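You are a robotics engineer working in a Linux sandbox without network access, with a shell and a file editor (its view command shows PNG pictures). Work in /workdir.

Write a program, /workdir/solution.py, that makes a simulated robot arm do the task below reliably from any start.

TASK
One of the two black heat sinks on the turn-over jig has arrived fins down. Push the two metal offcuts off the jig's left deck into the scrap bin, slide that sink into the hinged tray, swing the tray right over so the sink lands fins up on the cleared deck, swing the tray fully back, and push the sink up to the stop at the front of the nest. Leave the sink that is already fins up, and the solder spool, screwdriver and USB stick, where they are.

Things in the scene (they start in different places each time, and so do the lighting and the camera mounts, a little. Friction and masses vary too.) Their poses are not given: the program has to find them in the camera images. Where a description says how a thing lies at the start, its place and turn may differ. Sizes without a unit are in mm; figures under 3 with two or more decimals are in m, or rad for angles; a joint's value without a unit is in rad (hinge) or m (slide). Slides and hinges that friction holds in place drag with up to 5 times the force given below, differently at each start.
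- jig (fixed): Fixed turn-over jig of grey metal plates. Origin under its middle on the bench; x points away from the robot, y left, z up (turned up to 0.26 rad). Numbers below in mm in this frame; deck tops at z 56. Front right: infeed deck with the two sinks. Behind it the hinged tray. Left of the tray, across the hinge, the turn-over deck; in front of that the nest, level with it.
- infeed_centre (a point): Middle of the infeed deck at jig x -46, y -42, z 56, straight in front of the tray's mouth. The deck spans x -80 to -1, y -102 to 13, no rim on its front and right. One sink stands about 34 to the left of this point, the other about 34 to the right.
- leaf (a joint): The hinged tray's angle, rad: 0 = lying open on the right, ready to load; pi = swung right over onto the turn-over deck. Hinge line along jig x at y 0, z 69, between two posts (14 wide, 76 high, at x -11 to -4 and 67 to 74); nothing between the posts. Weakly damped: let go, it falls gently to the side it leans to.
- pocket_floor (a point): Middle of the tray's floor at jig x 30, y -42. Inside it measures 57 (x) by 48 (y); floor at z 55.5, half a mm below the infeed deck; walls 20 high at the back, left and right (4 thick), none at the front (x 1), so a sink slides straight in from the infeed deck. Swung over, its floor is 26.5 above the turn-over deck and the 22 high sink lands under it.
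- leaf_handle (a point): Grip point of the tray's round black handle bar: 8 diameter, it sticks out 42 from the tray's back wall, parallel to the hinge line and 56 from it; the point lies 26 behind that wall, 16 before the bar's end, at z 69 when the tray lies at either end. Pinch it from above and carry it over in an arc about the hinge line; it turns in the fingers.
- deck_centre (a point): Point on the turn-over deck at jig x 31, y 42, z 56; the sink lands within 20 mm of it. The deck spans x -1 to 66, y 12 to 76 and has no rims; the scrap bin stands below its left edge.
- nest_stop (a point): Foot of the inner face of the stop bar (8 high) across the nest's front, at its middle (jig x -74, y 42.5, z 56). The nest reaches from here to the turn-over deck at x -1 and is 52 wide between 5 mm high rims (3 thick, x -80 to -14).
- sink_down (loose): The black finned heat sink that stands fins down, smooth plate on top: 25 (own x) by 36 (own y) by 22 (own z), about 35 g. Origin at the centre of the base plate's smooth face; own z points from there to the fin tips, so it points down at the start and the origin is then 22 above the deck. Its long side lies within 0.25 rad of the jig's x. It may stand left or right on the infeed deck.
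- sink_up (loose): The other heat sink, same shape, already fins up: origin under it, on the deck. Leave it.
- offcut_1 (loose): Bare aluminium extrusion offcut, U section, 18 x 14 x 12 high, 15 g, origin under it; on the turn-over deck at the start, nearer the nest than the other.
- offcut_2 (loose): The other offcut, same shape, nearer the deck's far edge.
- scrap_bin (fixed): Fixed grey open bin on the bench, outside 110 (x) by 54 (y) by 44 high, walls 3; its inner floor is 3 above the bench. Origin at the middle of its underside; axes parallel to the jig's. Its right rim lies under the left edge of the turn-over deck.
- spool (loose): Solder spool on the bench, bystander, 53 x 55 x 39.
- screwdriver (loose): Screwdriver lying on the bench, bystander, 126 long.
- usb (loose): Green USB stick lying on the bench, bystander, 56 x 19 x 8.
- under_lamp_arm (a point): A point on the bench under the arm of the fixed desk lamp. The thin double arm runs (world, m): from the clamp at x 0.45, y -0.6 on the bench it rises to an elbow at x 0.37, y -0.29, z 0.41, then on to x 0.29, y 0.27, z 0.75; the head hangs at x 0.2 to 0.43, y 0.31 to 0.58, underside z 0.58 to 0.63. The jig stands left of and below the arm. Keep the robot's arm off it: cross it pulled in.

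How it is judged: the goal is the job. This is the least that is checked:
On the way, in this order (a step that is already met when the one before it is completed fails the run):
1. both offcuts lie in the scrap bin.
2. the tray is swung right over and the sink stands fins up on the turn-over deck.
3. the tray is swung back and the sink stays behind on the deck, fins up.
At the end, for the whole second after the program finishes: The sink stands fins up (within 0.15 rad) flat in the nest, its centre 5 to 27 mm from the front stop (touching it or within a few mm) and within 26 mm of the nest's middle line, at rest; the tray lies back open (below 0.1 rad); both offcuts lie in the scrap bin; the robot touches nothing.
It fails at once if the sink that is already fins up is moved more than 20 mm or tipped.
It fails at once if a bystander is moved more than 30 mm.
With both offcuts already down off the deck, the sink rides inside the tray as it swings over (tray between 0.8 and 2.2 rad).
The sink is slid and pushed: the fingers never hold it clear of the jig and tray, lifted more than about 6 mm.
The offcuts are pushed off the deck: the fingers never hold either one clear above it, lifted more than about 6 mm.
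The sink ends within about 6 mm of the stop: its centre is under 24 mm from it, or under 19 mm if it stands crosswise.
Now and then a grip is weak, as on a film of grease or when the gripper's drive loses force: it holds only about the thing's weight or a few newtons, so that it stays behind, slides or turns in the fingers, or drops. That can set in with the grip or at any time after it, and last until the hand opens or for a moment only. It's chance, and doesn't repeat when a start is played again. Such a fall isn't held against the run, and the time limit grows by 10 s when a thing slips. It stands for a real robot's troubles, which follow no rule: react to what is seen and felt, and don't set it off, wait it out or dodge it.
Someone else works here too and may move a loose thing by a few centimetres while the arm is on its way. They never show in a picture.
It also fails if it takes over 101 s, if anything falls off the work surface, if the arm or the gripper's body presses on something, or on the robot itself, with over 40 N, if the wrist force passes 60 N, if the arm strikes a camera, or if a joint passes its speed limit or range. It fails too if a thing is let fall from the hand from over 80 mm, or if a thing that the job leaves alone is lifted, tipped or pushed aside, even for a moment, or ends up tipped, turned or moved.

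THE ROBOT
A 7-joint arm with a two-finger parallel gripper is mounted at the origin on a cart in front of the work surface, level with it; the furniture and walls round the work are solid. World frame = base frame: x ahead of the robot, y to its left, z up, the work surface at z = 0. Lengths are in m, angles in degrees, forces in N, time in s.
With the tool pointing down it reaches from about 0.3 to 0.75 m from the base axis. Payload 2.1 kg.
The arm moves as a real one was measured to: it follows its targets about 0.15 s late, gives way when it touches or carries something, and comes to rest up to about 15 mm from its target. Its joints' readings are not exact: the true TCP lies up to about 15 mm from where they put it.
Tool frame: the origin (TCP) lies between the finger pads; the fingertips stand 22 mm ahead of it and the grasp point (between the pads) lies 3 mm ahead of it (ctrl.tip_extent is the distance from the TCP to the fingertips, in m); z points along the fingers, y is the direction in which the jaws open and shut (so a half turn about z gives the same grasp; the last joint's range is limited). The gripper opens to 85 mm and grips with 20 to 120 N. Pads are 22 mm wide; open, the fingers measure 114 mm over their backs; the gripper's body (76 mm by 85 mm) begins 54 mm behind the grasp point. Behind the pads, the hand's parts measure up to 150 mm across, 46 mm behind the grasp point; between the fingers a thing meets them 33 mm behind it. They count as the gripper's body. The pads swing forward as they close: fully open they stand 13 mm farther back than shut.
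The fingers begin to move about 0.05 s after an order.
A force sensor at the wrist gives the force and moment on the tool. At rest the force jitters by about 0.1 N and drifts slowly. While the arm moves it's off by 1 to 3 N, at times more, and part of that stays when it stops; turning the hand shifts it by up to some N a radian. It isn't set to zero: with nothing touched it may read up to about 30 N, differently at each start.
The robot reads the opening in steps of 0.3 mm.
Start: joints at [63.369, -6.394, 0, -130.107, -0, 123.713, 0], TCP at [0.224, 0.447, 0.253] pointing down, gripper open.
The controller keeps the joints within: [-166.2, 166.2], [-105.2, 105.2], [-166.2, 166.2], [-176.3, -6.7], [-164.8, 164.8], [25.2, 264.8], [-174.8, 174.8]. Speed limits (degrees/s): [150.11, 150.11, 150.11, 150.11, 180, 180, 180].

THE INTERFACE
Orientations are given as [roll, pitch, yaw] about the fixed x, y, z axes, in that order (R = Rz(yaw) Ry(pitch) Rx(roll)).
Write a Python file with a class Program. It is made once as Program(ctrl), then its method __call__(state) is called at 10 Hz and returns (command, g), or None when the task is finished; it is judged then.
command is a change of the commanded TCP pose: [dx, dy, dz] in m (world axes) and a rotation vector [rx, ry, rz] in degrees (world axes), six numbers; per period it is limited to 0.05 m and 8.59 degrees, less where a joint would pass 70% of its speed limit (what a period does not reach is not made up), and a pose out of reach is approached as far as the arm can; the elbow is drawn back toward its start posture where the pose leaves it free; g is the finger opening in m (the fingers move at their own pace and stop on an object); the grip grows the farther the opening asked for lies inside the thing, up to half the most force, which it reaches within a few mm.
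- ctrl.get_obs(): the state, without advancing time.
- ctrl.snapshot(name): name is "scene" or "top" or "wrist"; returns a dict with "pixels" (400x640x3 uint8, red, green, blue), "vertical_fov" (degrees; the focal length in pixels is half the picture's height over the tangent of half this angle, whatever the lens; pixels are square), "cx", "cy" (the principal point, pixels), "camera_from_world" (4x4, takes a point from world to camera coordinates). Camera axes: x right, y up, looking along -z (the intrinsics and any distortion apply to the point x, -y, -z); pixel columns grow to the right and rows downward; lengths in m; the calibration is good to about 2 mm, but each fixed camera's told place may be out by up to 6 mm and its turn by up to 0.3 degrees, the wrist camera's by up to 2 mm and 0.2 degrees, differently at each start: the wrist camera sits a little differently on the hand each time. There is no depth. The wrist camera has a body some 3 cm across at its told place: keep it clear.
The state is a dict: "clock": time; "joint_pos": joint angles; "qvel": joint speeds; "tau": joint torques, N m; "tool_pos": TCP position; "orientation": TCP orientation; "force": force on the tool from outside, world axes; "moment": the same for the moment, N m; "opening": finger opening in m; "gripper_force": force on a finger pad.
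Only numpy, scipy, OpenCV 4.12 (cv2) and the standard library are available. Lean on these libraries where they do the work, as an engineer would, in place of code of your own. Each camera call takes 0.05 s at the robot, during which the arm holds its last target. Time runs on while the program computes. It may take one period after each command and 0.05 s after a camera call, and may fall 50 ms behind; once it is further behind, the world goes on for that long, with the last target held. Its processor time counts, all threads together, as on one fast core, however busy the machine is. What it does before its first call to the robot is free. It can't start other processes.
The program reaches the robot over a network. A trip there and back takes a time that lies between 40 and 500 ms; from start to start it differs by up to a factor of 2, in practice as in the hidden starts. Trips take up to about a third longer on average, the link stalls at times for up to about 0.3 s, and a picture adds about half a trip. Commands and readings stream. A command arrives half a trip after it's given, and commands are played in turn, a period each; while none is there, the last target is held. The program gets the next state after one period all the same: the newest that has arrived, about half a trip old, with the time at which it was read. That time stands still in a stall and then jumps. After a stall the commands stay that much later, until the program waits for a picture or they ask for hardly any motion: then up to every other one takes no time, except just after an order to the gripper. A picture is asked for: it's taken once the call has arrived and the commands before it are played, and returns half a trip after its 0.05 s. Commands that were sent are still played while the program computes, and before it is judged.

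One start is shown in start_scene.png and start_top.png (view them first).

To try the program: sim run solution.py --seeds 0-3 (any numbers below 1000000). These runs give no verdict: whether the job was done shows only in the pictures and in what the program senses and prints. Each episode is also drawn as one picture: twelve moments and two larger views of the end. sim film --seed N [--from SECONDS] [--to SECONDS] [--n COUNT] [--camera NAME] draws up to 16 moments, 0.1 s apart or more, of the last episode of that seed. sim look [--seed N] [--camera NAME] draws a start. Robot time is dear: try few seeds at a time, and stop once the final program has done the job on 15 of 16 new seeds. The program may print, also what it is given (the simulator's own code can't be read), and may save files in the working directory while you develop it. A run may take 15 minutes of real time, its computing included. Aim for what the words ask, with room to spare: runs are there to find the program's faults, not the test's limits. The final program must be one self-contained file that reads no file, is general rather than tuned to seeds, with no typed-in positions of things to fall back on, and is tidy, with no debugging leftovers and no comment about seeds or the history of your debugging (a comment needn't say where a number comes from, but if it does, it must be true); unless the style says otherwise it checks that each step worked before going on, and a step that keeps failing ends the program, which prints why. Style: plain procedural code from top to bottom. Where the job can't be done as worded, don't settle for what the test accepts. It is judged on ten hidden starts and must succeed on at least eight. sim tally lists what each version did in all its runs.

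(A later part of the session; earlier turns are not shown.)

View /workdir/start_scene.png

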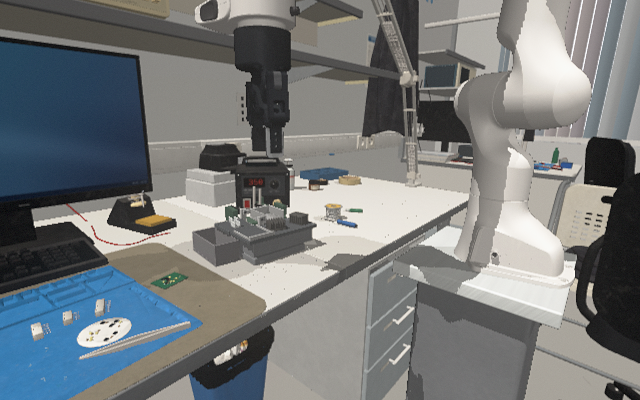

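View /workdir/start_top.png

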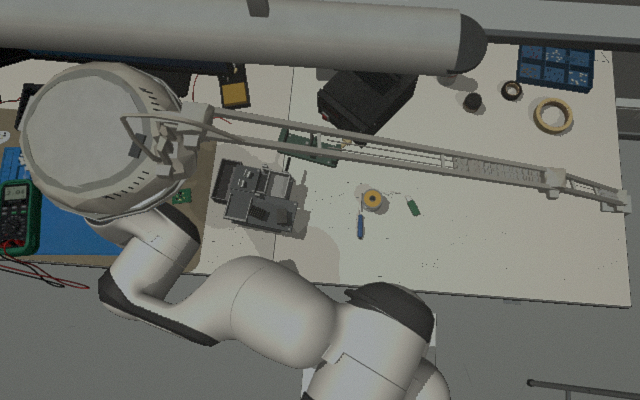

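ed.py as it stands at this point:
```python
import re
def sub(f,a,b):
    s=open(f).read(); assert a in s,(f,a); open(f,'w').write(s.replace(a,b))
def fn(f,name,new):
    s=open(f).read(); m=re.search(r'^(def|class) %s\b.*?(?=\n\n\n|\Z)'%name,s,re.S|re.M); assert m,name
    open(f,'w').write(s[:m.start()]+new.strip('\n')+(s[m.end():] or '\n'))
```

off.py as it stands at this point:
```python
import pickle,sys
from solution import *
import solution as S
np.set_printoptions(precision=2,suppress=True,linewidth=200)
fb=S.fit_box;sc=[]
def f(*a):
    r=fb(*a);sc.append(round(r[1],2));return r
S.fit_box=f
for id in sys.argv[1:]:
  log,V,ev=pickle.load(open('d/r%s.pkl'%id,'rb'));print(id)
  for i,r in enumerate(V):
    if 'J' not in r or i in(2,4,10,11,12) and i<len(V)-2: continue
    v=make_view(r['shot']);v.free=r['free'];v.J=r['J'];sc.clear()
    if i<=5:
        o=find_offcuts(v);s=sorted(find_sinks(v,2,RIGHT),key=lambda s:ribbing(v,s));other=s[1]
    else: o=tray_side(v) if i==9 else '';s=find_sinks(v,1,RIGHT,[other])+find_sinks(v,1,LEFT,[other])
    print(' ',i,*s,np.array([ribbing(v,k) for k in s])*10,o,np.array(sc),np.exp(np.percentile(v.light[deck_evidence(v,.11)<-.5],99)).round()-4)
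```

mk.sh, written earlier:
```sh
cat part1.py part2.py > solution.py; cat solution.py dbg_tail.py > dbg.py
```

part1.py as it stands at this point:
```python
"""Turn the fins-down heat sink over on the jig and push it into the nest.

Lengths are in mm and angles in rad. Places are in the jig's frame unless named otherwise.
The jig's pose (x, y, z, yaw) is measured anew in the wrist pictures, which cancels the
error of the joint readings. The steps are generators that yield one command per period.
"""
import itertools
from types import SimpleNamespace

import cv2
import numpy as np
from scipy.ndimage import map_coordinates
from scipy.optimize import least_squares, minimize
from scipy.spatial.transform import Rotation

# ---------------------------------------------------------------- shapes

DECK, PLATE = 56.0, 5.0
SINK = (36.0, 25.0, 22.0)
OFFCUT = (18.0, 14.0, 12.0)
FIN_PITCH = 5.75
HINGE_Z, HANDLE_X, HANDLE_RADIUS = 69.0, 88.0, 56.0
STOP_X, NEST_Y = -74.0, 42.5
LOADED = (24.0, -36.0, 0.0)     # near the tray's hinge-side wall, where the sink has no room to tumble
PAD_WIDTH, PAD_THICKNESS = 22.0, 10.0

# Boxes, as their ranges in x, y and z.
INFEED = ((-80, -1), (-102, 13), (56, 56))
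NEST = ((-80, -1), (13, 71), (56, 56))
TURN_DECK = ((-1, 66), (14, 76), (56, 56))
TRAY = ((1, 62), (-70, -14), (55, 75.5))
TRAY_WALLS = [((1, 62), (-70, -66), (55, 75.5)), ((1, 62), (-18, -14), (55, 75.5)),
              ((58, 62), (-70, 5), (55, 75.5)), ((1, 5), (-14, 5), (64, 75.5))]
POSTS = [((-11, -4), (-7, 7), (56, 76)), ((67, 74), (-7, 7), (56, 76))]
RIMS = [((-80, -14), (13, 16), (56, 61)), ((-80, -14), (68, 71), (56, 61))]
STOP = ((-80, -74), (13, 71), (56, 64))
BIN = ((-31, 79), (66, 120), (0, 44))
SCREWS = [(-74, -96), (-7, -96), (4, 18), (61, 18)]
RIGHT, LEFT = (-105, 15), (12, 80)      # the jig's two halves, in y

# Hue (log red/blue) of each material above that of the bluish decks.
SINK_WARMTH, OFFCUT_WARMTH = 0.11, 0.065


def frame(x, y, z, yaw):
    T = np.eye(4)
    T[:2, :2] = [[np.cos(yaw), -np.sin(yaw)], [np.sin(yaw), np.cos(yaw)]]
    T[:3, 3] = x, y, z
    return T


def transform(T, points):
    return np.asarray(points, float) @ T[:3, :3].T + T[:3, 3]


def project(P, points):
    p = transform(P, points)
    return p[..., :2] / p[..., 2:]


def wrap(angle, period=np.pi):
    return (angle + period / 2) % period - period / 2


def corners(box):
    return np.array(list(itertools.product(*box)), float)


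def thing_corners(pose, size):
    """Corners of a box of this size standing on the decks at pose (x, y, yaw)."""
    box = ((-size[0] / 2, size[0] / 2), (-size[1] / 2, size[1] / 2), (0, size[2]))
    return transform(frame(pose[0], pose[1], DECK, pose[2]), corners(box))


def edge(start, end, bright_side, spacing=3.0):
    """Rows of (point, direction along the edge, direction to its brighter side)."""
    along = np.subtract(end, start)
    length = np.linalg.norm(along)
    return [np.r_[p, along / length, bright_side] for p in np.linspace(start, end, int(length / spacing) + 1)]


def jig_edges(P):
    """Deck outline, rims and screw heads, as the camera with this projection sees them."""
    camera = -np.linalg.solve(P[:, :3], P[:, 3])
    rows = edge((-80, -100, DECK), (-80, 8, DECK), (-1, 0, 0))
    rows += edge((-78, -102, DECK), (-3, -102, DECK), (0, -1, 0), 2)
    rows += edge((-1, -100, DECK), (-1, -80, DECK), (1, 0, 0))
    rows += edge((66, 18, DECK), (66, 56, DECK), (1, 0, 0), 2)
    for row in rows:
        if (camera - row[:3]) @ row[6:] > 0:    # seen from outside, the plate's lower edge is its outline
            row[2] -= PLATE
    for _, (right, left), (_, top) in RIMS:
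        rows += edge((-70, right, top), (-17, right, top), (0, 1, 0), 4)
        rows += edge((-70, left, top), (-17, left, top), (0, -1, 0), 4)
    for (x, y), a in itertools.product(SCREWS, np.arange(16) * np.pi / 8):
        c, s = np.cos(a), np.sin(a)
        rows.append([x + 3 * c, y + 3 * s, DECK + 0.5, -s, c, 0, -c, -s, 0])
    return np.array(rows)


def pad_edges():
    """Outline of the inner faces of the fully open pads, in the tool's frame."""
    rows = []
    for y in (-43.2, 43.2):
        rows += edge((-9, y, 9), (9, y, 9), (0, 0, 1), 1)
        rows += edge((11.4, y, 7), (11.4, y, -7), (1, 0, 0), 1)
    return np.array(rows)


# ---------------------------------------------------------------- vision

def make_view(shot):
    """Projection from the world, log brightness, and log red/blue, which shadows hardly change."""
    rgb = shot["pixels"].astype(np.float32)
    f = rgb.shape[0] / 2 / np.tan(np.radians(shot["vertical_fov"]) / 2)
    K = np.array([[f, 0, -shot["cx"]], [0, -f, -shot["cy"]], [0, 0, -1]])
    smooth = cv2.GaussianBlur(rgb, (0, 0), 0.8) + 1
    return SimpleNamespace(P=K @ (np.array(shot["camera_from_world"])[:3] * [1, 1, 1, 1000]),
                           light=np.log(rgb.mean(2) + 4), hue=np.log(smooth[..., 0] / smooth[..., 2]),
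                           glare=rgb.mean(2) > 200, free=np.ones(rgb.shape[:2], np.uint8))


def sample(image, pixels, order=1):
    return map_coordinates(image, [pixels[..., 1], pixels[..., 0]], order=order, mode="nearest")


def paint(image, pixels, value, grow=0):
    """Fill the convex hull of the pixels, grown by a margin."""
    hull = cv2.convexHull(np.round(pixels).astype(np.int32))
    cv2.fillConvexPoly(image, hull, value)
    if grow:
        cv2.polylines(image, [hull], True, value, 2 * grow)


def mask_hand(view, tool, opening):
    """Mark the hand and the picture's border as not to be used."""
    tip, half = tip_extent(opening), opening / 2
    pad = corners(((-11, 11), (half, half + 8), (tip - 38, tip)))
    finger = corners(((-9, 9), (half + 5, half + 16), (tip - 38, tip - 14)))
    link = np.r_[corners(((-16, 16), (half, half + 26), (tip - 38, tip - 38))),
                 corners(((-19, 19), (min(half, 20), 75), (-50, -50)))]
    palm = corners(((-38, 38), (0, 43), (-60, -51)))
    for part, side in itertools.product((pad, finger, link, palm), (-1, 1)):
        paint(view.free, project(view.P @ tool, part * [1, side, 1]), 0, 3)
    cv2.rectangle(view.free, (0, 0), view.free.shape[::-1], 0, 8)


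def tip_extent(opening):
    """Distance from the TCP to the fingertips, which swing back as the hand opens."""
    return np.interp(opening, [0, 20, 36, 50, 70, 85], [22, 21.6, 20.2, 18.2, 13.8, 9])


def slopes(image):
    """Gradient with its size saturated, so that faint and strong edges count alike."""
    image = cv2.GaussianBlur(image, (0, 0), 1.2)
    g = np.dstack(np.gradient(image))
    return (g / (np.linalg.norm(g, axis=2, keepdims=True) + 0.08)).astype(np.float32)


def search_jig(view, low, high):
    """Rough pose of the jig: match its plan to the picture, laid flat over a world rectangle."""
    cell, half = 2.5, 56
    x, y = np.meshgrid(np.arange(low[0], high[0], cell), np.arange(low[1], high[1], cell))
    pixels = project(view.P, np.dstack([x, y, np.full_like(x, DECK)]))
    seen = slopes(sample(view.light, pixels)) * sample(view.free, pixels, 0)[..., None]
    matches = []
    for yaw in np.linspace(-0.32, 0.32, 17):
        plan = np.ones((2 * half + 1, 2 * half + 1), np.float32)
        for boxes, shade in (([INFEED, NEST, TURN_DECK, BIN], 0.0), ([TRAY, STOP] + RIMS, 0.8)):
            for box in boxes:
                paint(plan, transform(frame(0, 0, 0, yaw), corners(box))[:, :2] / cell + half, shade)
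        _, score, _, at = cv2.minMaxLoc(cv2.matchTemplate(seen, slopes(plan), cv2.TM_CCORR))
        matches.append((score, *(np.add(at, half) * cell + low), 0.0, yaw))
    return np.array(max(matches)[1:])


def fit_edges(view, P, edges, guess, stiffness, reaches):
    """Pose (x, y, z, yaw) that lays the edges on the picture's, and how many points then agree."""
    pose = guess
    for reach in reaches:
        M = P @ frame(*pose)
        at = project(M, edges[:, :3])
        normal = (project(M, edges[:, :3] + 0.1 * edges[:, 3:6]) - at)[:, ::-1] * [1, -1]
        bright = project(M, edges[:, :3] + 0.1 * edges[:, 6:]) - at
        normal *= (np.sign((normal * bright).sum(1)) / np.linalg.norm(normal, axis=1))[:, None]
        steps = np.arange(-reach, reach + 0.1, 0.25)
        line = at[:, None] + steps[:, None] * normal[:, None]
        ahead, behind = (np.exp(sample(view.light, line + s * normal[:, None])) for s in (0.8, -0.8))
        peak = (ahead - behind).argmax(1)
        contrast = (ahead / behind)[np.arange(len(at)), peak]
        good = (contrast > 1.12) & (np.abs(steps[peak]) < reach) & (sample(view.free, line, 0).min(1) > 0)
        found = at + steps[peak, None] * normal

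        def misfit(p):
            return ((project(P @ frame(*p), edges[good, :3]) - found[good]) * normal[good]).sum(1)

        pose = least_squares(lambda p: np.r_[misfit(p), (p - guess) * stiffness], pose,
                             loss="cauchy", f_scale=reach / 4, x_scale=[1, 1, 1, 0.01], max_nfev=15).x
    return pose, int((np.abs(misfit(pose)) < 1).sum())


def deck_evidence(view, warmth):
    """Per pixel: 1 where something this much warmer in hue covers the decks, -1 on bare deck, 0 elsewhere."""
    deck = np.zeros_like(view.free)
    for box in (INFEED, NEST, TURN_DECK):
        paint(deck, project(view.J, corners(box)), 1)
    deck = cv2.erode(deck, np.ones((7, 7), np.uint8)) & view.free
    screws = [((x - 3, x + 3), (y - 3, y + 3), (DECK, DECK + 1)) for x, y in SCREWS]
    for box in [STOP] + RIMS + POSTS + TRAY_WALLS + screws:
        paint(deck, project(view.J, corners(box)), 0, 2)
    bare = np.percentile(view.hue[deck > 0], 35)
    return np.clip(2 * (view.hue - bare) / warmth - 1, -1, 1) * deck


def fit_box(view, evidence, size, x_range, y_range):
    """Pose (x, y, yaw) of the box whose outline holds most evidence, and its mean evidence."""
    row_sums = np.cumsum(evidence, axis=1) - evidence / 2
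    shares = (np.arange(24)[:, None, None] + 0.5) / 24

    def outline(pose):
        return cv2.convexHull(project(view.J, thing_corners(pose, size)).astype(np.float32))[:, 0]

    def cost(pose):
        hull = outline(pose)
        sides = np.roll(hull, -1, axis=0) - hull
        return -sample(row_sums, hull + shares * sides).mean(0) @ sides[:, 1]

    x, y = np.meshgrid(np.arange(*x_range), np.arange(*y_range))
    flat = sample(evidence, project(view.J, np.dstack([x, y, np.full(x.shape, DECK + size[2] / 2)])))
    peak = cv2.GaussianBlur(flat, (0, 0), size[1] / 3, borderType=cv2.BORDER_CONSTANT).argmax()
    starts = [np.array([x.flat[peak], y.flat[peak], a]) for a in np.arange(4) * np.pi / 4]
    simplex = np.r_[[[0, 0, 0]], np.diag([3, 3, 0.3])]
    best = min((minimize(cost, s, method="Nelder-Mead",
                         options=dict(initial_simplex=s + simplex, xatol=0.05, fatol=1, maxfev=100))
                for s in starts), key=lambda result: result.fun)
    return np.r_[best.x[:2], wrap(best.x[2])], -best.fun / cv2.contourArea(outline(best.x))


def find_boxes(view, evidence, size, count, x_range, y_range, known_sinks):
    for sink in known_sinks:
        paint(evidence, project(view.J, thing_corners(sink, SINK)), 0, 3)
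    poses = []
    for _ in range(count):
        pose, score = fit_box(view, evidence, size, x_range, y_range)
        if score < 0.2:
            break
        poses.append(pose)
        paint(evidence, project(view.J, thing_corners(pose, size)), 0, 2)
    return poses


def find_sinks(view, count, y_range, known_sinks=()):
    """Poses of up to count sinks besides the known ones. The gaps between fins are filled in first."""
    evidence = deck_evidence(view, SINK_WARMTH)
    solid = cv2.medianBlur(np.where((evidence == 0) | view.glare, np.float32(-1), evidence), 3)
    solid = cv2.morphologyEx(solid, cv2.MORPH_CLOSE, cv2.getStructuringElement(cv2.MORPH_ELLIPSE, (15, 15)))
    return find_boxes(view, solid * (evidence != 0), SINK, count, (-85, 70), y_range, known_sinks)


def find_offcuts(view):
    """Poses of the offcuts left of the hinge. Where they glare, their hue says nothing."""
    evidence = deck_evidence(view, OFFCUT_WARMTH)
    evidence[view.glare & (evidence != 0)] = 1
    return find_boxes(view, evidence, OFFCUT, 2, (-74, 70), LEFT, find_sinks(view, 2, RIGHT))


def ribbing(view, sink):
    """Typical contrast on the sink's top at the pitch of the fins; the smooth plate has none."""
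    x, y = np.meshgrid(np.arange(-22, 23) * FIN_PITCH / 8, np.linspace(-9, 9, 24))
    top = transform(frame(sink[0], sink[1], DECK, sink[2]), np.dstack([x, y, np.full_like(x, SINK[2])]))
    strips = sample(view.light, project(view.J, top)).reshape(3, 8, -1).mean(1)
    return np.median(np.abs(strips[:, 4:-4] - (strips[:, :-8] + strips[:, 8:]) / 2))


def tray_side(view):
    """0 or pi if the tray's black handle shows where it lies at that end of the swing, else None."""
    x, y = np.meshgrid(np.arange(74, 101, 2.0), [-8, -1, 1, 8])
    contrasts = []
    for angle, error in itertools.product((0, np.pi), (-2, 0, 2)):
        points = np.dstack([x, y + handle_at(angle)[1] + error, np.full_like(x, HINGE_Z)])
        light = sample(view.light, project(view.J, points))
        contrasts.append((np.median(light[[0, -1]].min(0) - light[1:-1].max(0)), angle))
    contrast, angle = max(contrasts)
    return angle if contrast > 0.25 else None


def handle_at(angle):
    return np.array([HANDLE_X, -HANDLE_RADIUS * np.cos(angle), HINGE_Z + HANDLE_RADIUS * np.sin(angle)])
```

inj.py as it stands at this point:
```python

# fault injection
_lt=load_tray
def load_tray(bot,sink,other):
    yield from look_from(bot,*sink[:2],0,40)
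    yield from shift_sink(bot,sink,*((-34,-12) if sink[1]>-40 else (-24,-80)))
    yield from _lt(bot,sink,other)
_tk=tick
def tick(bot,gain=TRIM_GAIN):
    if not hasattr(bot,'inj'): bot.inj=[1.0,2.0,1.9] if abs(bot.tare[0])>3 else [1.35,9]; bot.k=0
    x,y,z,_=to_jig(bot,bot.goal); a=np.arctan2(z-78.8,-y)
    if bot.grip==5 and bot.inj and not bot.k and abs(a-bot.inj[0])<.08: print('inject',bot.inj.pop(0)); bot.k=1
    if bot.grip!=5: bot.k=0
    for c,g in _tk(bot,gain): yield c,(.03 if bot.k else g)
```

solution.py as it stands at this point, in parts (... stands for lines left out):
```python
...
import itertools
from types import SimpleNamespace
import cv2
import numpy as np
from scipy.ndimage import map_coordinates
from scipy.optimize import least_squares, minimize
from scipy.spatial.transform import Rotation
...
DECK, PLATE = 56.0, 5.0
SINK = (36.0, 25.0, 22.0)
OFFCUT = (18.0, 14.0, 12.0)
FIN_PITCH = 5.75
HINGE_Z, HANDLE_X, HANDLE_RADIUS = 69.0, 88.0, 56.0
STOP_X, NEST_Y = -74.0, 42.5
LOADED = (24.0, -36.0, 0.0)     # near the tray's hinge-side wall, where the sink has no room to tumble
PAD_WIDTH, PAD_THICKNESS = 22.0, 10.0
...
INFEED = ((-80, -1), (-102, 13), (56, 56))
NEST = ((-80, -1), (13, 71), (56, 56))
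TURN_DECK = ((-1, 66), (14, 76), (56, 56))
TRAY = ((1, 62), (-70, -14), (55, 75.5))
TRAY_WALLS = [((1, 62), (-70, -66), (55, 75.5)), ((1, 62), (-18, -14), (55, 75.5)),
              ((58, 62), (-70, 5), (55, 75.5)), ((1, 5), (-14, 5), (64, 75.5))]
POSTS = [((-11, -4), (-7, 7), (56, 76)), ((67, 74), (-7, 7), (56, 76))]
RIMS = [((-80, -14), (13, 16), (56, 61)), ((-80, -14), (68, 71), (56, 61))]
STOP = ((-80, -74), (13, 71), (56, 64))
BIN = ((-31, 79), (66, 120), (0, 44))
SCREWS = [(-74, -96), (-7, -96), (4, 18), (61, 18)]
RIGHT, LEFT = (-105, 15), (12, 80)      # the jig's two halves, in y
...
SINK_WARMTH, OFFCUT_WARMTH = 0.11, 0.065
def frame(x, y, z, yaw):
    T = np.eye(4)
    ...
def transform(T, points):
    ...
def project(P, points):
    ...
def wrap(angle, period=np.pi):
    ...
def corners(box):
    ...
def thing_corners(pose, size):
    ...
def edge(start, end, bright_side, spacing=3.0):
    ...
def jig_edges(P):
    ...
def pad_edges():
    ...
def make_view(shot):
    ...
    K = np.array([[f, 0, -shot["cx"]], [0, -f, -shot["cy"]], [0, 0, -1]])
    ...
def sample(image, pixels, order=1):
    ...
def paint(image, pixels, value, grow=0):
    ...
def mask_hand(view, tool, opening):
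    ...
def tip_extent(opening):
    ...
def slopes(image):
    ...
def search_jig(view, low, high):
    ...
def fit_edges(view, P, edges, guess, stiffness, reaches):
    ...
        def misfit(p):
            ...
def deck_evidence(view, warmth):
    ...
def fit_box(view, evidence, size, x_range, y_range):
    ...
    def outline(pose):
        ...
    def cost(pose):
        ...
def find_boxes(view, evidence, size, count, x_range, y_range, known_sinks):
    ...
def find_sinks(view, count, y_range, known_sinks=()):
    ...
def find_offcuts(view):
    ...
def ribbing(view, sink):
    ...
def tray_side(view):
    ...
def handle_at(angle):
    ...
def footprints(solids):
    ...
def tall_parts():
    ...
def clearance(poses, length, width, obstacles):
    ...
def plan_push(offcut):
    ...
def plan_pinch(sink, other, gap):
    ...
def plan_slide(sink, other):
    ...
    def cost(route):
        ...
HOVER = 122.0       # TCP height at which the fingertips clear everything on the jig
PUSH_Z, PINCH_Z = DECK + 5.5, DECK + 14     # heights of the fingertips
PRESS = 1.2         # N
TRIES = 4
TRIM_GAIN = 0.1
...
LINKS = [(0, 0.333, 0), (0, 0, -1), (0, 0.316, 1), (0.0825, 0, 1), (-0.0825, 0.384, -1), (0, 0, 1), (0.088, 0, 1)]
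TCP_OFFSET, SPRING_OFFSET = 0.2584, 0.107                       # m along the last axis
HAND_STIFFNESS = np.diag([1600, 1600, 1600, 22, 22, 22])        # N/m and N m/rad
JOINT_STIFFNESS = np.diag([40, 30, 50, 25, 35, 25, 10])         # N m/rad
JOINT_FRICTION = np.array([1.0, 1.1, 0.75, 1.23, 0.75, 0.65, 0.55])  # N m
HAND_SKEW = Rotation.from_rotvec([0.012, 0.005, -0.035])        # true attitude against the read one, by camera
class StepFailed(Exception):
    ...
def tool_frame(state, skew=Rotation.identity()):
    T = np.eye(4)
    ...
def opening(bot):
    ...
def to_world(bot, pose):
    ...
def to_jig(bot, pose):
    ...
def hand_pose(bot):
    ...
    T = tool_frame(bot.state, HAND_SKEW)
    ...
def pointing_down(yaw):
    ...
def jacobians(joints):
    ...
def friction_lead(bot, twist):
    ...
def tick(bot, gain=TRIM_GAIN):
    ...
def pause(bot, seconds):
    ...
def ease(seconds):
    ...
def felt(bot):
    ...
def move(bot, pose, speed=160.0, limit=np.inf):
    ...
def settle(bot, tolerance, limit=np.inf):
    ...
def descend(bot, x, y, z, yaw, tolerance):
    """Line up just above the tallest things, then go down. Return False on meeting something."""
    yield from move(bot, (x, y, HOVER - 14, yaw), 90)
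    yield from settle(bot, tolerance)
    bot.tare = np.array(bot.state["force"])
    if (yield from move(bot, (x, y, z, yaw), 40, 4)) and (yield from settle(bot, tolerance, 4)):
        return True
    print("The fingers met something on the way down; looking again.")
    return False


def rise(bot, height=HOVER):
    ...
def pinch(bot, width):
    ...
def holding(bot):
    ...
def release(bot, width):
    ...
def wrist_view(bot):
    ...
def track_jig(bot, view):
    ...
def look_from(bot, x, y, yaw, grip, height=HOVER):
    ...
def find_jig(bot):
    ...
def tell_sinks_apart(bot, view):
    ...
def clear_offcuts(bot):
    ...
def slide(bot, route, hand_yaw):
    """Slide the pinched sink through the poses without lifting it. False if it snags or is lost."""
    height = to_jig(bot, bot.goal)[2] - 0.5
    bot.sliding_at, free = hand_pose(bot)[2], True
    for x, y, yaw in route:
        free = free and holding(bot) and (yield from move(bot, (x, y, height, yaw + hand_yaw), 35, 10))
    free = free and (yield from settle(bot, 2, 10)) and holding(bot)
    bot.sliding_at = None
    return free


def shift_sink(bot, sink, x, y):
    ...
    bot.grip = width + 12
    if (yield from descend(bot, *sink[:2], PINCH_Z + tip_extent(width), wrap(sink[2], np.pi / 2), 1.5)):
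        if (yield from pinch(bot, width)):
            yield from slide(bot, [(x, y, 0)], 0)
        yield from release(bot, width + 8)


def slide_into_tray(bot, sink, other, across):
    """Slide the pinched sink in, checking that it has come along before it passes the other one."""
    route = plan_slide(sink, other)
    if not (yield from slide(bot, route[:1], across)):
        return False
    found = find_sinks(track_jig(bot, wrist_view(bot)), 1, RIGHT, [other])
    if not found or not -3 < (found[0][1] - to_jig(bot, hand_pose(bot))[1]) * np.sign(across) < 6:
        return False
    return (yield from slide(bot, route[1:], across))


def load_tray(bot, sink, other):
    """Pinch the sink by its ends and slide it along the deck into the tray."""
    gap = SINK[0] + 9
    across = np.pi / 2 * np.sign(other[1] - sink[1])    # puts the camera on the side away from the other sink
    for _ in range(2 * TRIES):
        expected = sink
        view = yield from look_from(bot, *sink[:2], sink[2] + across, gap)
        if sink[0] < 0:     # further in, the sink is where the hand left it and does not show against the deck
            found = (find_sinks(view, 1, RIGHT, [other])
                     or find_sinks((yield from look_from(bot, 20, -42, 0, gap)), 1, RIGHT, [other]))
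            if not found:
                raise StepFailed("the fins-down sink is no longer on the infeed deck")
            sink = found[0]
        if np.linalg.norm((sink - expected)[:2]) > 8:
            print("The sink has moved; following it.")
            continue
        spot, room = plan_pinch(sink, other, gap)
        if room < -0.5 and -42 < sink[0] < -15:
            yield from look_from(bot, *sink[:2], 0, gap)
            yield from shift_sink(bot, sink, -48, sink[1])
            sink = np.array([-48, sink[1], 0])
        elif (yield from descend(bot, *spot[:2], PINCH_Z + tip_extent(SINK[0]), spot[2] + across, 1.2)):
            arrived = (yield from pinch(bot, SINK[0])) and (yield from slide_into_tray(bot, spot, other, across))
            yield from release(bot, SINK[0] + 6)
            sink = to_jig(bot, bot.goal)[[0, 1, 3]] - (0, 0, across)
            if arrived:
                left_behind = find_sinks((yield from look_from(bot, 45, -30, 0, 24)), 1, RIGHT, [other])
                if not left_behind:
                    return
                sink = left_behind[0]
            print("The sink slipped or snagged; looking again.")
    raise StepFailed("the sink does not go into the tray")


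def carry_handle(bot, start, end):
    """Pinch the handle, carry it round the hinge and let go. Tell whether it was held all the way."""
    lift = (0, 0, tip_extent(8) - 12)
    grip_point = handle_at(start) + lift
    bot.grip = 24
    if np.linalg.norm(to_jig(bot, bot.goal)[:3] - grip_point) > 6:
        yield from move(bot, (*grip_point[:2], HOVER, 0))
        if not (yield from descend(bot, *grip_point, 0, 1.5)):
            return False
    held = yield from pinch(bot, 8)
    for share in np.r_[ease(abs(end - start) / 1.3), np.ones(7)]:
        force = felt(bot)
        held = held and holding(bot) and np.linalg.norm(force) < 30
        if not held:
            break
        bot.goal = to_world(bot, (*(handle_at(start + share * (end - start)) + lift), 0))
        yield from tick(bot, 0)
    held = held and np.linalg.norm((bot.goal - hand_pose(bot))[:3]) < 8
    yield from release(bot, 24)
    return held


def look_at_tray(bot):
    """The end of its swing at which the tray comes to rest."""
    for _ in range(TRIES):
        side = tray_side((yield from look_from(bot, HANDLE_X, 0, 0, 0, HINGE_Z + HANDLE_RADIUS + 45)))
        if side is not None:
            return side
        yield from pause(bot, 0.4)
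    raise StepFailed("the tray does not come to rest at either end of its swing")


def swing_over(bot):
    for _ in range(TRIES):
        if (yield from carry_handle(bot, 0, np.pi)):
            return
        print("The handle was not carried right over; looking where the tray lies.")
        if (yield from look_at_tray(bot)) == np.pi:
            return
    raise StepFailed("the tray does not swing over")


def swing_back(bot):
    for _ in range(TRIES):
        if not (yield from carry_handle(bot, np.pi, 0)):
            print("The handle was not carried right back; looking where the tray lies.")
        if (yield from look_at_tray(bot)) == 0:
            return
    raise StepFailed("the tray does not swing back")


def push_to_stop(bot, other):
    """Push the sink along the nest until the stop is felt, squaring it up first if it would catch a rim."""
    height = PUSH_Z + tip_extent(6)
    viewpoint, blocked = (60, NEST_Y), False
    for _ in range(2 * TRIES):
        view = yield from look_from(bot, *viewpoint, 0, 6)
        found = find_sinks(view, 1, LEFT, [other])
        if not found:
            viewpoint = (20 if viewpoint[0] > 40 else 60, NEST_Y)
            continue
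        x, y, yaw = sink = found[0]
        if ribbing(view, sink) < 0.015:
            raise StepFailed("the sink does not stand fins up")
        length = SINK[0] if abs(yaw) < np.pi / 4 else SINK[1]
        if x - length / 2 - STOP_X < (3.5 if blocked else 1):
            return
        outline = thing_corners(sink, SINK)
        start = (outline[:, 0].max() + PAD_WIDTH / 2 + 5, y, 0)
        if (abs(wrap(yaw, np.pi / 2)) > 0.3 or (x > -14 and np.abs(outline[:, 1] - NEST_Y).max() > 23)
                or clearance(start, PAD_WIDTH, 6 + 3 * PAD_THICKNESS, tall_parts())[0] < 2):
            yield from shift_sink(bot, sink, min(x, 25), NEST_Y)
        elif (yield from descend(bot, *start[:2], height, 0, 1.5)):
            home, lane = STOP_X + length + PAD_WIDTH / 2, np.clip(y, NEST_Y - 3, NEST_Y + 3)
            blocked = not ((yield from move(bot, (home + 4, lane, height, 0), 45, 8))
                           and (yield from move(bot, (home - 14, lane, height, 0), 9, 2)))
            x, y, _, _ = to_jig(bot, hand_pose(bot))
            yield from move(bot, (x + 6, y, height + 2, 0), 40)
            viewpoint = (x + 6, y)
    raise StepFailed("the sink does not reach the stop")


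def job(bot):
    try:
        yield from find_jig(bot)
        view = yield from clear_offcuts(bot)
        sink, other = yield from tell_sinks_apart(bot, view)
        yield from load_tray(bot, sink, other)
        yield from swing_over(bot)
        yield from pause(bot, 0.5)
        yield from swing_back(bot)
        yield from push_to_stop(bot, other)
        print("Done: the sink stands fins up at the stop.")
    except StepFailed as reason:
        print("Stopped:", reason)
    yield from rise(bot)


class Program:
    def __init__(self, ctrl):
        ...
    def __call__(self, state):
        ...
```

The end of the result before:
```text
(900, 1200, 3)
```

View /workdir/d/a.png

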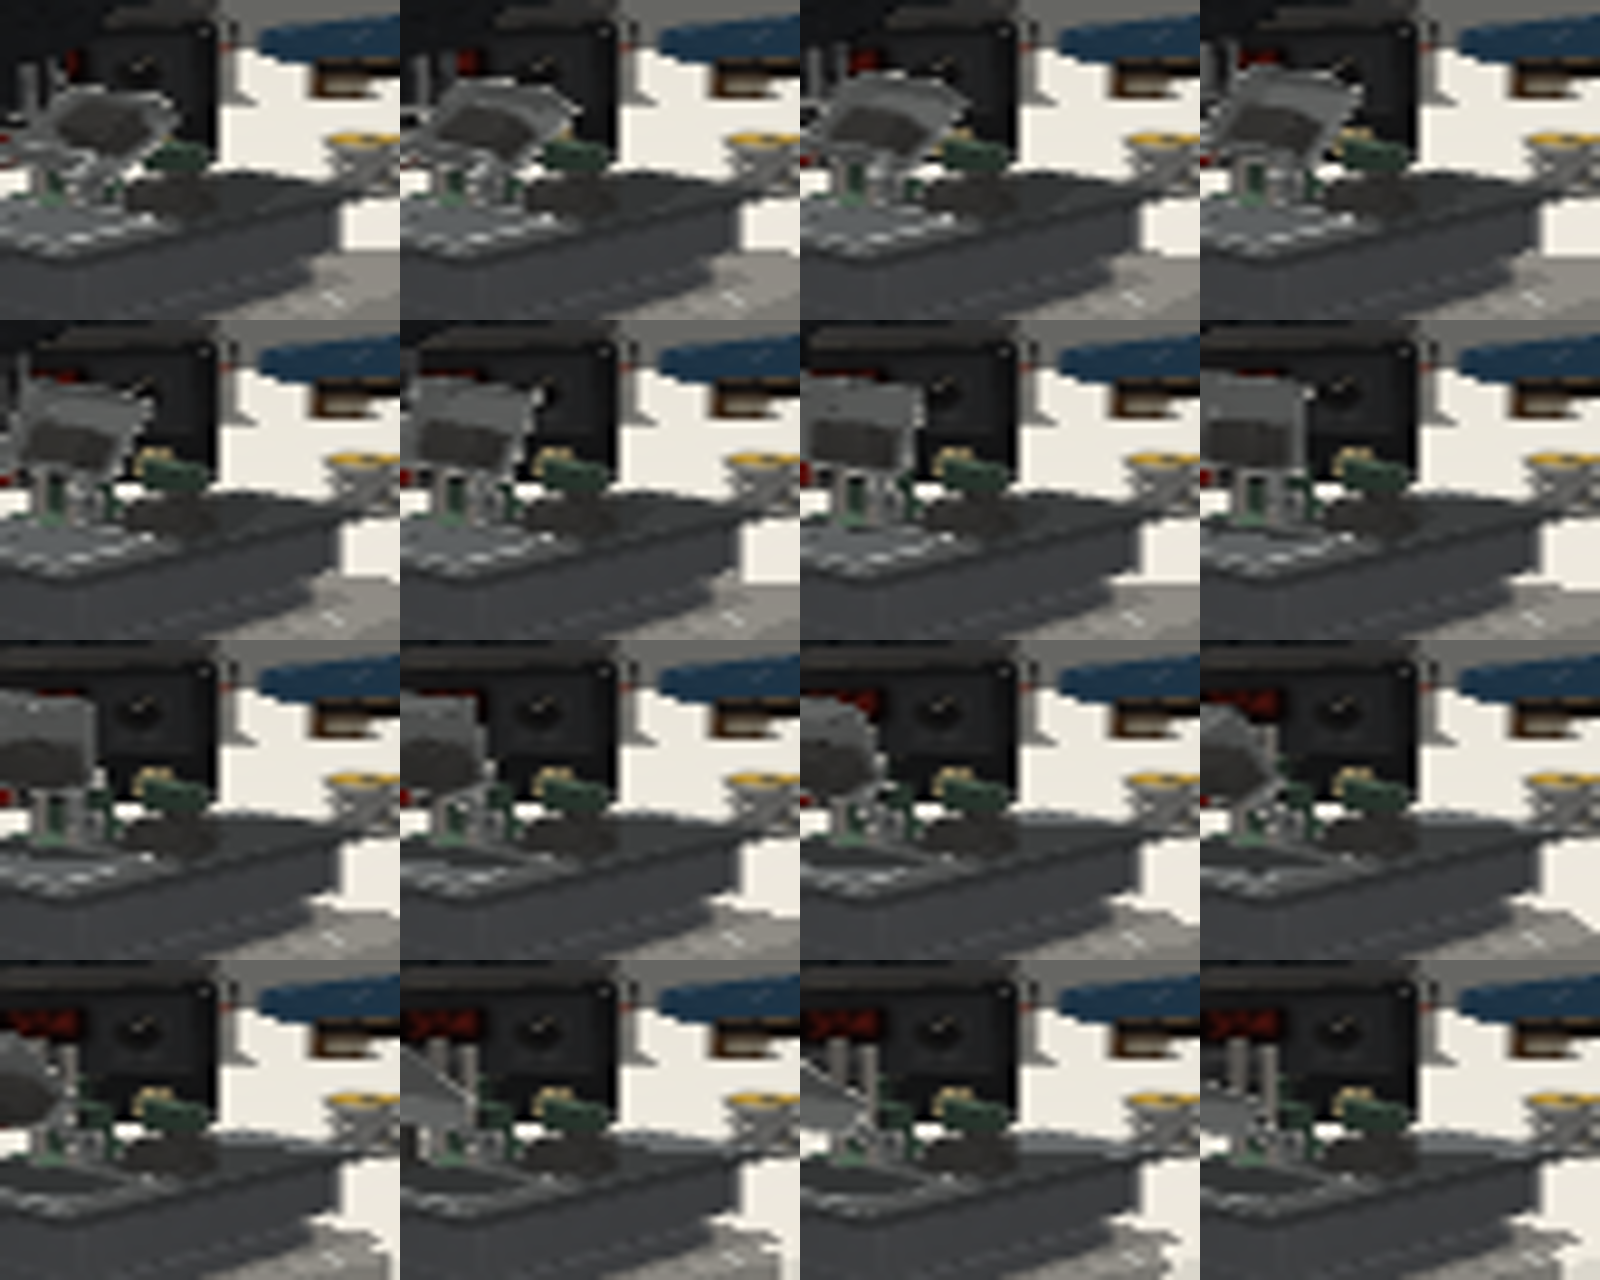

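```bash
cd /workdir; python3 - <<'E'
from ed import *
A,B='part1.py','part2.py'
sub(A,"    palm = corners(((-38, 38), (0, 43), (-60, -51)))\n","");sub(A,"link, palm)","link)")
sub(A,"view.free.shape[::-1], 0, 8)\n","view.free.shape[::-1], 0, 8)\n    view.free[-20:] = 0     # the palm\n")
sub(A,"= 0.11, 0.065","= 0.1, 0.065");sub(A,"(24.0, -36.0, 0.0)","(24.0, -32.5, 0.0)")
sub(A,"SINK = (36.0, 25.0, 22.0)\nOFFCUT = (18.0, 14.0, 12.0)","SINK = (36.0, 25.0, 22.0, 0.0)      # length, width, and heights of top and bottom above the deck\nSINK_PLATE = (36.0, 25.0, 22.0, 19.0)\nOFFCUT = (18.0, 14.0, 12.0, 0.0)")
sub(A,"(0, size[2]))","(size[3], size[2]))");sub(A,"DECK + size[2] / 2","DECK + np.mean(size[2:])")
sub(A,"DECK, PLATE =","DECK, DECK_THICKNESS =");sub(A,"-= PLATE","-= DECK_THICKNESS")
sub(A,"def find_offcuts(",'''def find_plate(view, other):
    """Pose of the fins-down sink, or None, from the outline of its plate alone; for views along the fins."""
    evidence = deck_evidence(view, 0.8 * SINK_WARMTH)
    finless = cv2.morphologyEx(cv2.medianBlur(evidence, 3), cv2.MORPH_OPEN, np.ones((5, 5), np.uint8))
    found = find_boxes(view, finless, SINK_PLATE, 1, (-85, 20), RIGHT, [other])
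    return found[0] if found else None


def sink_y_in_tray(view):
    """Where across the tray the loaded sink stands: it is warmer and darker than what lies beside it."""
    ys = np.arange(-54, -28, 0.5)
    x, y = np.meshgrid(LOADED[0] + np.arange(-14, 15), ys)
    score = np.zeros(len(ys))
    for side in (-1, 1):
        inner, outer = (project(view.J, np.dstack([x, y + side * (SINK[1] / 2 + d), np.full_like(x, DECK + SINK[2])]))
                        for d in (-1.5, 1.5))
        score += np.tanh((sample(view.hue, inner) - sample(view.hue, outer)) / 0.05).mean(1)
        score += np.tanh((sample(view.light, outer) - sample(view.light, inner)) / 0.15).mean(1) / 2
    return ys[score.argmax()]


def find_offcuts(''')
fn(A,'tray_side','''
def tray_angle(view):
    """The tray's angle at which its black handle best matches the picture, or None if none does."""
    angles = np.linspace(0, np.pi, 97)
    x, y = np.meshgrid(np.arange(71, 118, 1.0), [-6.5, -2, 2, 6.5])
    scores = []
    for angle in angles:
        _, handle_y, handle_z = handle_at(angle)
        pixels = project(view.J, np.dstack([x, y + handle_y, np.full_like(x, handle_z)]))
        light, visible = sample(view.light, pixels), sample(view.free, pixels, 0).min(0)
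        bar = np.tanh(np.maximum(light[[0, -1]].min(0) - light[1:-1].max(0), 0) / 0.4) - 0.4
        scores.append((bar * visible) @ np.sign(HANDLE_END - x[0]) if bar[:12].mean() > 0 else -np.inf)
    return angles[np.argmax(scores)] if max(scores) > 0 else None
''')
sub(A,"HINGE_Z, HANDLE_X, HANDLE_RADIUS = 69.0, 88.0, 56.0","HINGE_Z, HANDLE_X, HANDLE_END, HANDLE_RADIUS = 69.0, 88.0, 104.0, 56.0")

sub(B,"35, 10))","35, 15))");sub(B,"settle(bot, 2, 10)","settle(bot, 2, 15)")
sub(B,"(x, y, HOVER - 14, yaw)","(x, y, max(HOVER - 14, z + 22), yaw)")
fn(B,'slide_into_tray','''
def slide_into_tray(bot, sink, other, across):
    """Slide the pinched sink in, checking that it has come along before it passes the other one."""
    if sink[0] > -10:
        return (yield from slide(bot, [(max(sink[0], 10), sink[1], 0), LOADED], across))
    route = plan_slide(sink, other)
    if not (yield from slide(bot, route[:1], across)):
        return False
    seen = find_plate(track_jig(bot, wrist_view(bot)), other)
    if seen is None or abs(seen[1] - to_jig(bot, hand_pose(bot))[1]) > 3:
        return False
    return (yield from slide(bot, route[1:], across))
''')
fn(B,'load_tray','''
def load_tray(bot, sink, other):
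    """Pinch the sink by its ends and slide it along the deck into the tray."""
    gap = SINK[0] + 9
    across = np.pi / 2 * np.sign(other[1] - sink[1])    # puts the camera on the side away from the other sink
    for _ in range(2 * TRIES):
        view = yield from look_from(bot, *sink[:2], sink[2] + across, gap)
        if sink[0] < -5:    # further in, the sink does not show against the deck and its last known pose serves
            seen = find_plate(view, other)
            if seen is None:
                seen, other = yield from tell_sinks_apart(bot, view)
            moved, sink = np.linalg.norm((seen - sink)[:2]), seen
            if moved > 8:
                print("The sink has moved; following it.")
                continue
        spot, room = plan_pinch(sink, other, gap)
        if room < -0.5 and -42 < sink[0] < -15:
            yield from look_from(bot, *sink[:2], 0, gap)
            yield from shift_sink(bot, sink, -48, sink[1])
            sink = np.array([-48, sink[1], 0])
        elif (yield from descend(bot, *spot[:2], PINCH_Z + tip_extent(SINK[0]), spot[2] + across, 1.2)):
            arrived = (yield from pinch(bot, SINK[0])) and (yield from slide_into_tray(bot, spot, other, across))
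            yield from release(bot, SINK[0] + 6)
            sink = to_jig(bot, bot.goal)[[0, 1, 3]] - (0, 0, across)
            if arrived:
                view = yield from look_from(bot, 45, -30, 0, 24)
                sink[1] = sink_y_in_tray(view)
                sink = (find_sinks(view, 1, RIGHT, [other]) or [sink])[0]
                if sink[0] > 0 and sink[1] > LOADED[1] - 4.5:
                    return
            print("The sink slipped or snagged; trying again.")
    raise StepFailed("the sink does not go into the tray")
''')
sub(B,"yield from move(bot, (*grip_point[:2], HOVER, 0))","yield from move(bot, (*grip_point[:2], max(HOVER, grip_point[2] + 35), 0))")
sub(B,"abs(end - start) / 1.3","abs(end - start) / 1.5")
fn(B,'look_at_tray','''
def look_at_tray(bot):
    """The angle at which the tray comes to rest; the hinge's friction can hold it part of the way."""
    previous = np.inf
    for _ in range(TRIES):
        angle = tray_angle((yield from look_from(bot, HANDLE_X + 10, 0, 0, 0, HINGE_Z + HANDLE_RADIUS + 45)))
        if angle is None:
            continue
        if abs(wrap(angle)) < 0.15:
            return np.pi * round(angle / np.pi)
        if abs(angle - previous) < 0.05:
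            return angle
        previous = angle
    raise StepFailed("the tray's handle is not to be seen at rest")
''')
fn(B,'swing_over','''
def swing_over(bot):
    angle = 0
    for _ in range(TRIES):
        if (yield from carry_handle(bot, angle, np.pi)):
            return
        angle = yield from look_at_tray(bot)
        print("The handle slipped or stuck; the tray lies at %.2f rad." % angle)
        if angle == np.pi:
            return
    raise StepFailed("the tray does not swing over")
''')
fn(B,'swing_back','''
def swing_back(bot):
    angle = np.pi
    for _ in range(TRIES):
        carried = yield from carry_handle(bot, angle, 0)
        angle = yield from look_at_tray(bot)
        if angle or not carried:
            print("The handle slipped or stuck; the tray lies at %.2f rad." % angle)
        if angle == 0:
            return
    raise StepFailed("the tray does not swing back")
''')
sub(B,"""False
    for _ in range(2 * TRIES):""","""False
    for _ in range(TRIES + 2):""")
E
sh mk.sh; cat > off.py <<'E'
import pickle,glob
from solution import *
import solution as S
np.set_printoptions(precision=2,suppress=True,linewidth=200)
fb=S.fit_box;sc=[]
def f(*a):
    r=fb(*a);sc.append(round(r[1],2));return r
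S.fit_box=f
for id in sorted(glob.glob('d/r*.pkl')):
  log,V,ev=pickle.load(open(id,'rb'));print('\n'+id,end=' ')
  for i,r in enumerate(V):
    if 'J' not in r: continue
    v=make_view(r['shot']);v.free=r['free'];v.J=r['J'];h=log[np.abs(log[:,0]-r['t']).argmin(),5:9]
    if i==3: s=sorted(find_sinks(v,2,RIGHT),key=lambda s:ribbing(v,s));other=s[1];print(s[0],end=' ')
    elif abs(h[3])>1: p=find_plate(v,other);print('P',p if h[2]>100 or p is None else 'inhand %.1f'%(p[1]-h[1]),sc[-1],end=' ')
    elif h[2]>150 and i>3: a=tray_angle(v);print('A',a and round(a,2),end=' ')
    elif abs(h[1]+30)<8: print('Y',sink_y_in_tray(v),end=' ')
E
python3 off.py
```

```text

d/r10643.pkl [-45.19 -78.9   -0.24] P [-44.91 -76.36  -0.21] 0.95 P inhand -9.1 0.86 P [-32.02 -59.75   0.01] 0.97 P inhand -0.4 0.68 P [-33.44 -50.48  -0.01] 0.9 P inhand -1.8 0.69 Y -36.0 A 0.03 
d/r1238.pkl [-50.35 -81.19  -0.14] P [-52.36 -75.79  -0.11] 0.94 P inhand -0.2 0.78 Y -34.5 A 0.1 
d/r13656.pkl [-45.29  -8.3   -0.1 ] P [-45.03  -8.36  -0.09] 0.98 P inhand 1.6 0.8 Y -33.0 A 0.1 
d/r16744.pkl [-48.07  -5.79  -0.07] P [-47.74  -6.06  -0.07] 0.98 P inhand 2.8 0.41 Y -34.5 A 0.07 
d/r1929.pkl [-48.42 -76.09  -0.23] P [-47.66 -74.45  -0.17] 0.96 P inhand -1.4 0.79 Y -37.0 A 0.03 
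d/r23047.pkl [-47.56 -76.02  -0.  ] P [-25.07 -79.7   -0.04] 0.87 P [-25.31 -78.95   0.02] 0.97 P [-45.45 -78.17   0.02] 0.98 P inhand -3.1 0.44 P [-21.76 -50.02   0.04] 0.93 P inhand -4.5 0.36 Y -40.0 A 1.51 A 1.51 A 1.51 A 1.51 
d/r24824.pkl [-51.29 -73.62   0.17] P [-51.35 -73.26   0.2 ] 0.97 P inhand -0.4 0.73 Y -34.0 A 0.1 
d/r25095.pkl [-51.88 -75.8   -0.25] P [-51.31 -73.97  -0.22] 0.83 P inhand 0.2 0.32 P [-44.63 -52.75  -0.01] 0.83 P inhand -7.7 0.6 Y -44.5 A 2.72 A 0.0 
d/r25691.pkl [-49.46 -73.98   0.14] P [-49.67 -73.76   0.17] 0.97 P inhand -1.1 0.73 Y -31.5 A 0.43 
d/r38004.pkl [-43.85  -8.2    0.01] P [-43.68  -7.75   0.04] 0.99 P inhand 2.4 0.44 Y -35.5 A 0.13 
d/r57954.pkl [-44.53  -8.28  -0.01] P [-34.66 -11.08   0.03] 0.92 P [-34.9  -11.52   0.04] 0.96 P [-45.59 -12.12   0.04] 0.95 P inhand 4.0 0.45 Y -33.5 A 1.08 A 1.08 A 1.05 A 1.05 
d/r6920.pkl [-47.3  -10.66   0.02] P [-47.22 -11.5    0.02] 0.97 P inhand 3.0 0.77 Y -30.0 A 0.46 A 0.43 A 0.43 A 0.43
```

```bash
cd /workdir; python3 - <<'E'
from ed import *
A,B='part1.py','part2.py'
fn(A,'tray_angle','''
def tray_angle(view):
    """The tray's angle at which its black handle, end included, best matches the picture, or None."""
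    x, y = np.meshgrid(np.arange(71, 118, 1.0), [-7, -1.5, 1.5, 7])
    matches = []
    for angle, aside in itertools.product(np.linspace(0, np.pi, 97), (-3, -1.5, 0, 1.5, 3)):
        _, handle_y, handle_z = handle_at(angle)
        pixels = project(view.J, np.dstack([x, y + handle_y + aside, np.full_like(x, handle_z)]))
        light, visible = sample(view.light, pixels), sample(view.free, pixels, 0).min(0)
        bar = np.tanh(np.maximum(light[[0, -1]].min(0) - light[1:-1].max(0), 0) / 0.4) - 0.4
        if bar[:12].mean() > 0:
            matches.append(((bar * visible) @ np.sign(HANDLE_END - x[0]) - 0.1 * abs(aside), angle))
    return max(matches)[1] if matches else None
''')
sub(B,"hand_pose(bot))[1]) > 3:","hand_pose(bot))[1]) > 3.5:")
E
sh mk.sh; python3 off.py | sed 's/ \[.*Y/ Y/'
```

```text

d/r10643.pkl Y -36.0 A 0.2 
d/r1238.pkl Y -34.5 A 0.2 
d/r13656.pkl Y -33.0 A 0.2 
d/r16744.pkl Y -34.5 A 0.2 
d/r1929.pkl Y -37.0 A 0.23 
d/r23047.pkl Y -40.0 A 1.51 A 1.51 A 1.47 A 1.47 
d/r24824.pkl Y -34.0 A 0.23 
d/r25095.pkl Y -44.5 A 2.68 A 0.2 
d/r25691.pkl Y -31.5 A 0.26 
d/r38004.pkl Y -35.5 A 0.16 
d/r57954.pkl Y -33.5 A 1.08 A 1.11 A 1.08 A 1.08 
d/r6920.pkl Y -30.0 A 0.26 A 0.26 A 0.26 A 0.26
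```

```bash
cd /workdir; python3 - <<'E'
from ed import *
A,B='part1.py','part2.py'
sub(A,"HINGE_Z, HANDLE_X, HANDLE_END, HANDLE_RADIUS = 69.0, 88.0, 104.0, 56.0","HINGE_Z, HANDLE_X, HANDLE_RADIUS = 69.0, 88.0, 56.0\nHANDLE_END = 108.5      # x at which the handle's outline ends in the wrist camera's slanting view")
sub(B,"""        if abs(wrap(angle)) < 0.15:
            return np.pi * round(angle / np.pi)
        if abs(angle - previous) < 0.05:""","""        if abs(wrap(angle)) < 0.1 or abs(angle - previous) < 0.08:""")
sub(B,"if angle == np.pi:","if angle > np.pi - 0.07:")
sub(B,"""        if angle or not carried:
            print("The handle slipped or stuck; the tray lies at %.2f rad." % angle)
        if angle == 0:
            return
""","""        if angle < (0.25 if carried else 0.07):
            return
        print("The handle slipped or stuck; the tray lies at %.2f rad." % angle)
""")
s=open('inj.py').read();s=s[s.index('_tk=tick'):].replace("[1.0,2.0,1.9]","[.5,2.2,1.2]").replace("[1.35,9]","[1.35,.4]");open('inj.py','w').write('\n'+s)
E
sh mk.sh; python3 off.py | sed 's/ \[.*Y/ Y/'; cat dbg.py inj.py > dbg2.py; sim run dbg.py --seeds 9;  sim run dbg2.py --seeds 3-4
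```

```text

d/r10643.pkl Y -36.0 A 0.0 
d/r1238.pkl Y -34.5 A 0.03 
d/r13656.pkl Y -33.0 A 0.03 
d/r16744.pkl Y -34.5 A 0.03 
d/r1929.pkl Y -37.0 A 0.03 
d/r23047.pkl Y -40.0 A 1.51 A 1.51 A 1.47 A 1.47 
d/r24824.pkl Y -34.0 A 0.07 
d/r25095.pkl Y -44.5 A 2.85 A 0.0 
d/r25691.pkl Y -31.5 A 0.07 
d/r38004.pkl Y -35.5 A 0.0 
d/r57954.pkl Y -33.5 A 0.98 A 0.98 A 0.98 A 0.98 
d/r6920.pkl Y -30.0 A 0.07 A 0.07 A 0.07 A 0.07 seed 9: ran (54.16 s, 0.47 s of it while the program computed)
  peaks (forces smoothed over 0.04 s; joint_speed as a share of its limit): {'wrist_N': 11.41, 'joint_speed': 0.38}
  printed:
    15.8 clear_offcuts () -> 
    15.8 tell_sinks_apart ( ) -> ([-52.17 -75.71  -0.28] [-51.45  -8.24  -1.41])
    29.8 load_tray ( [-52.17 -75.71  -0.28] [-51.45  -8.24  -1.41]) -> None
    36.9 carry_handle ( 0 3.142) -> True
    41.5 carry_handle ( 3.142 0) -> True
    44.1 look_at_tray () -> 0.000
    51.1 move ( (-41.000 44.693 83.380 0) 9 2) -> False
    52.8 push_to_stop ( [-51.45  -8.24  -1.41]) -> None
    Done: the sink stands fins up at the stop.
    ID 25095 jig [428.52 289.35   3.21  -0.03] 52.8 fit_box  -> ([-54.89  43.88  -0.01] 0.795)
seed 9 drawn, picture: /workdir/pics/film_21_9.png
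1 run
seed 3: ran (56.83 s, 0.48 s of it while the program computed)
  peaks (forces smoothed over 0.04 s; joint_speed as a share of its limit): {'wrist_N': 11.82, 'joint_speed': 0.36}
  printed:
    15.7 clear_offcuts () -> 
    15.7 tell_sinks_apart ( ) -> ([-47.74 -76.1   -0.01] [-45.14 -10.78  -1.34])
    29.2 load_tray ( [-47.74 -76.1   -0.01] [-45.14 -10.78  -1.34]) -> None
    inject 1.35
    34.2 carry_handle ( 0 3.142) -> False
    36.2 look_at_tray () -> 1.538
    The handle slipped or stuck; the tray lies at 1.54 rad.
    41.3 carry_handle ( 1.538 3.142) -> True
    inject 0.4
    44.6 carry_handle ( 3.142 0) -> False
    46.9 look_at_tray () -> 0.000
    53.9 move ( (-41.000 39.500 83.380 0) 9 2) -> False
    55.5 push_to_stop ( [-45.14 -10.78  -1.34]) -> None
    Done: the sink stands fins up at the stop.
    ID 23047 jig [404.39 276.56   2.99  -0.09] 55.5 fit_box  -> ([-55.15  37.58  -0.04] 0.884)
seed 4: ran (89.11 s, 0.52 s of it while the program computed)
  peaks (forces smoothed over 0.04 s; joint_speed as a share of its limit): {'wrist_N': 12.16, 'joint_speed': 0.38}
  printed:
    17.1 clear_offcuts () -> 
    17.1 tell_sinks_apart ( ) -> ([-44.52  -8.25  -0.01] [-48.03 -75.24   1.5 ])
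    The sink slipped or snagged; trying again.
    The sink has moved; following it.
    40.6 load_tray ( [-44.52  -8.25  -0.01] [-48.03 -75.24   1.5 ]) -> None
    inject 0.5
    45.4 carry_handle ( 0 3.142) -> False
    47.4 look_at_tray () -> 0.065
    The handle slipped or stuck; the tray lies at 0.07 rad.
    inject 2.2
    53.5 carry_handle ( 0.065 3.142) -> False
    56.2 look_at_tray () -> 2.356
    The handle slipped or stuck; the tray lies at 2.36 rad.
    62.5 carry_handle ( 2.356 3.142) -> True
    inject 1.2
    65.7 carry_handle ( 3.142 0) -> False
    68.9 look_at_tray () -> 0.785
    The handle slipped or stuck; the tray lies at 0.79 rad.
    75.4 carry_handle ( 0.785 0) -> True
    78.2 look_at_tray () -> 0.065
    85.9 move ( (-41.000 44.629 83.380 0) 9 2) -> False
    ID 57954 jig [422.58 273.05   2.33  -0.27] 79.5 fit_box  -> ([21.38 44.63  0.08] 0.863)
    87.7 push_to_stop ( [-48.03 -75.24   1.5 ]) -> None
    Done: the sink stands fins up at the stop.
    ID 57954 jig [420.83 275.04   2.94  -0.24] 87.7 fit_box  -> ([-54.51  44.08  -0.01] 0.868)
seed 3 drawn, picture: /workdir/pics/film_23_3.png
seed 4 drawn, picture: /workdir/pics/film_23_4.png
2 run
```

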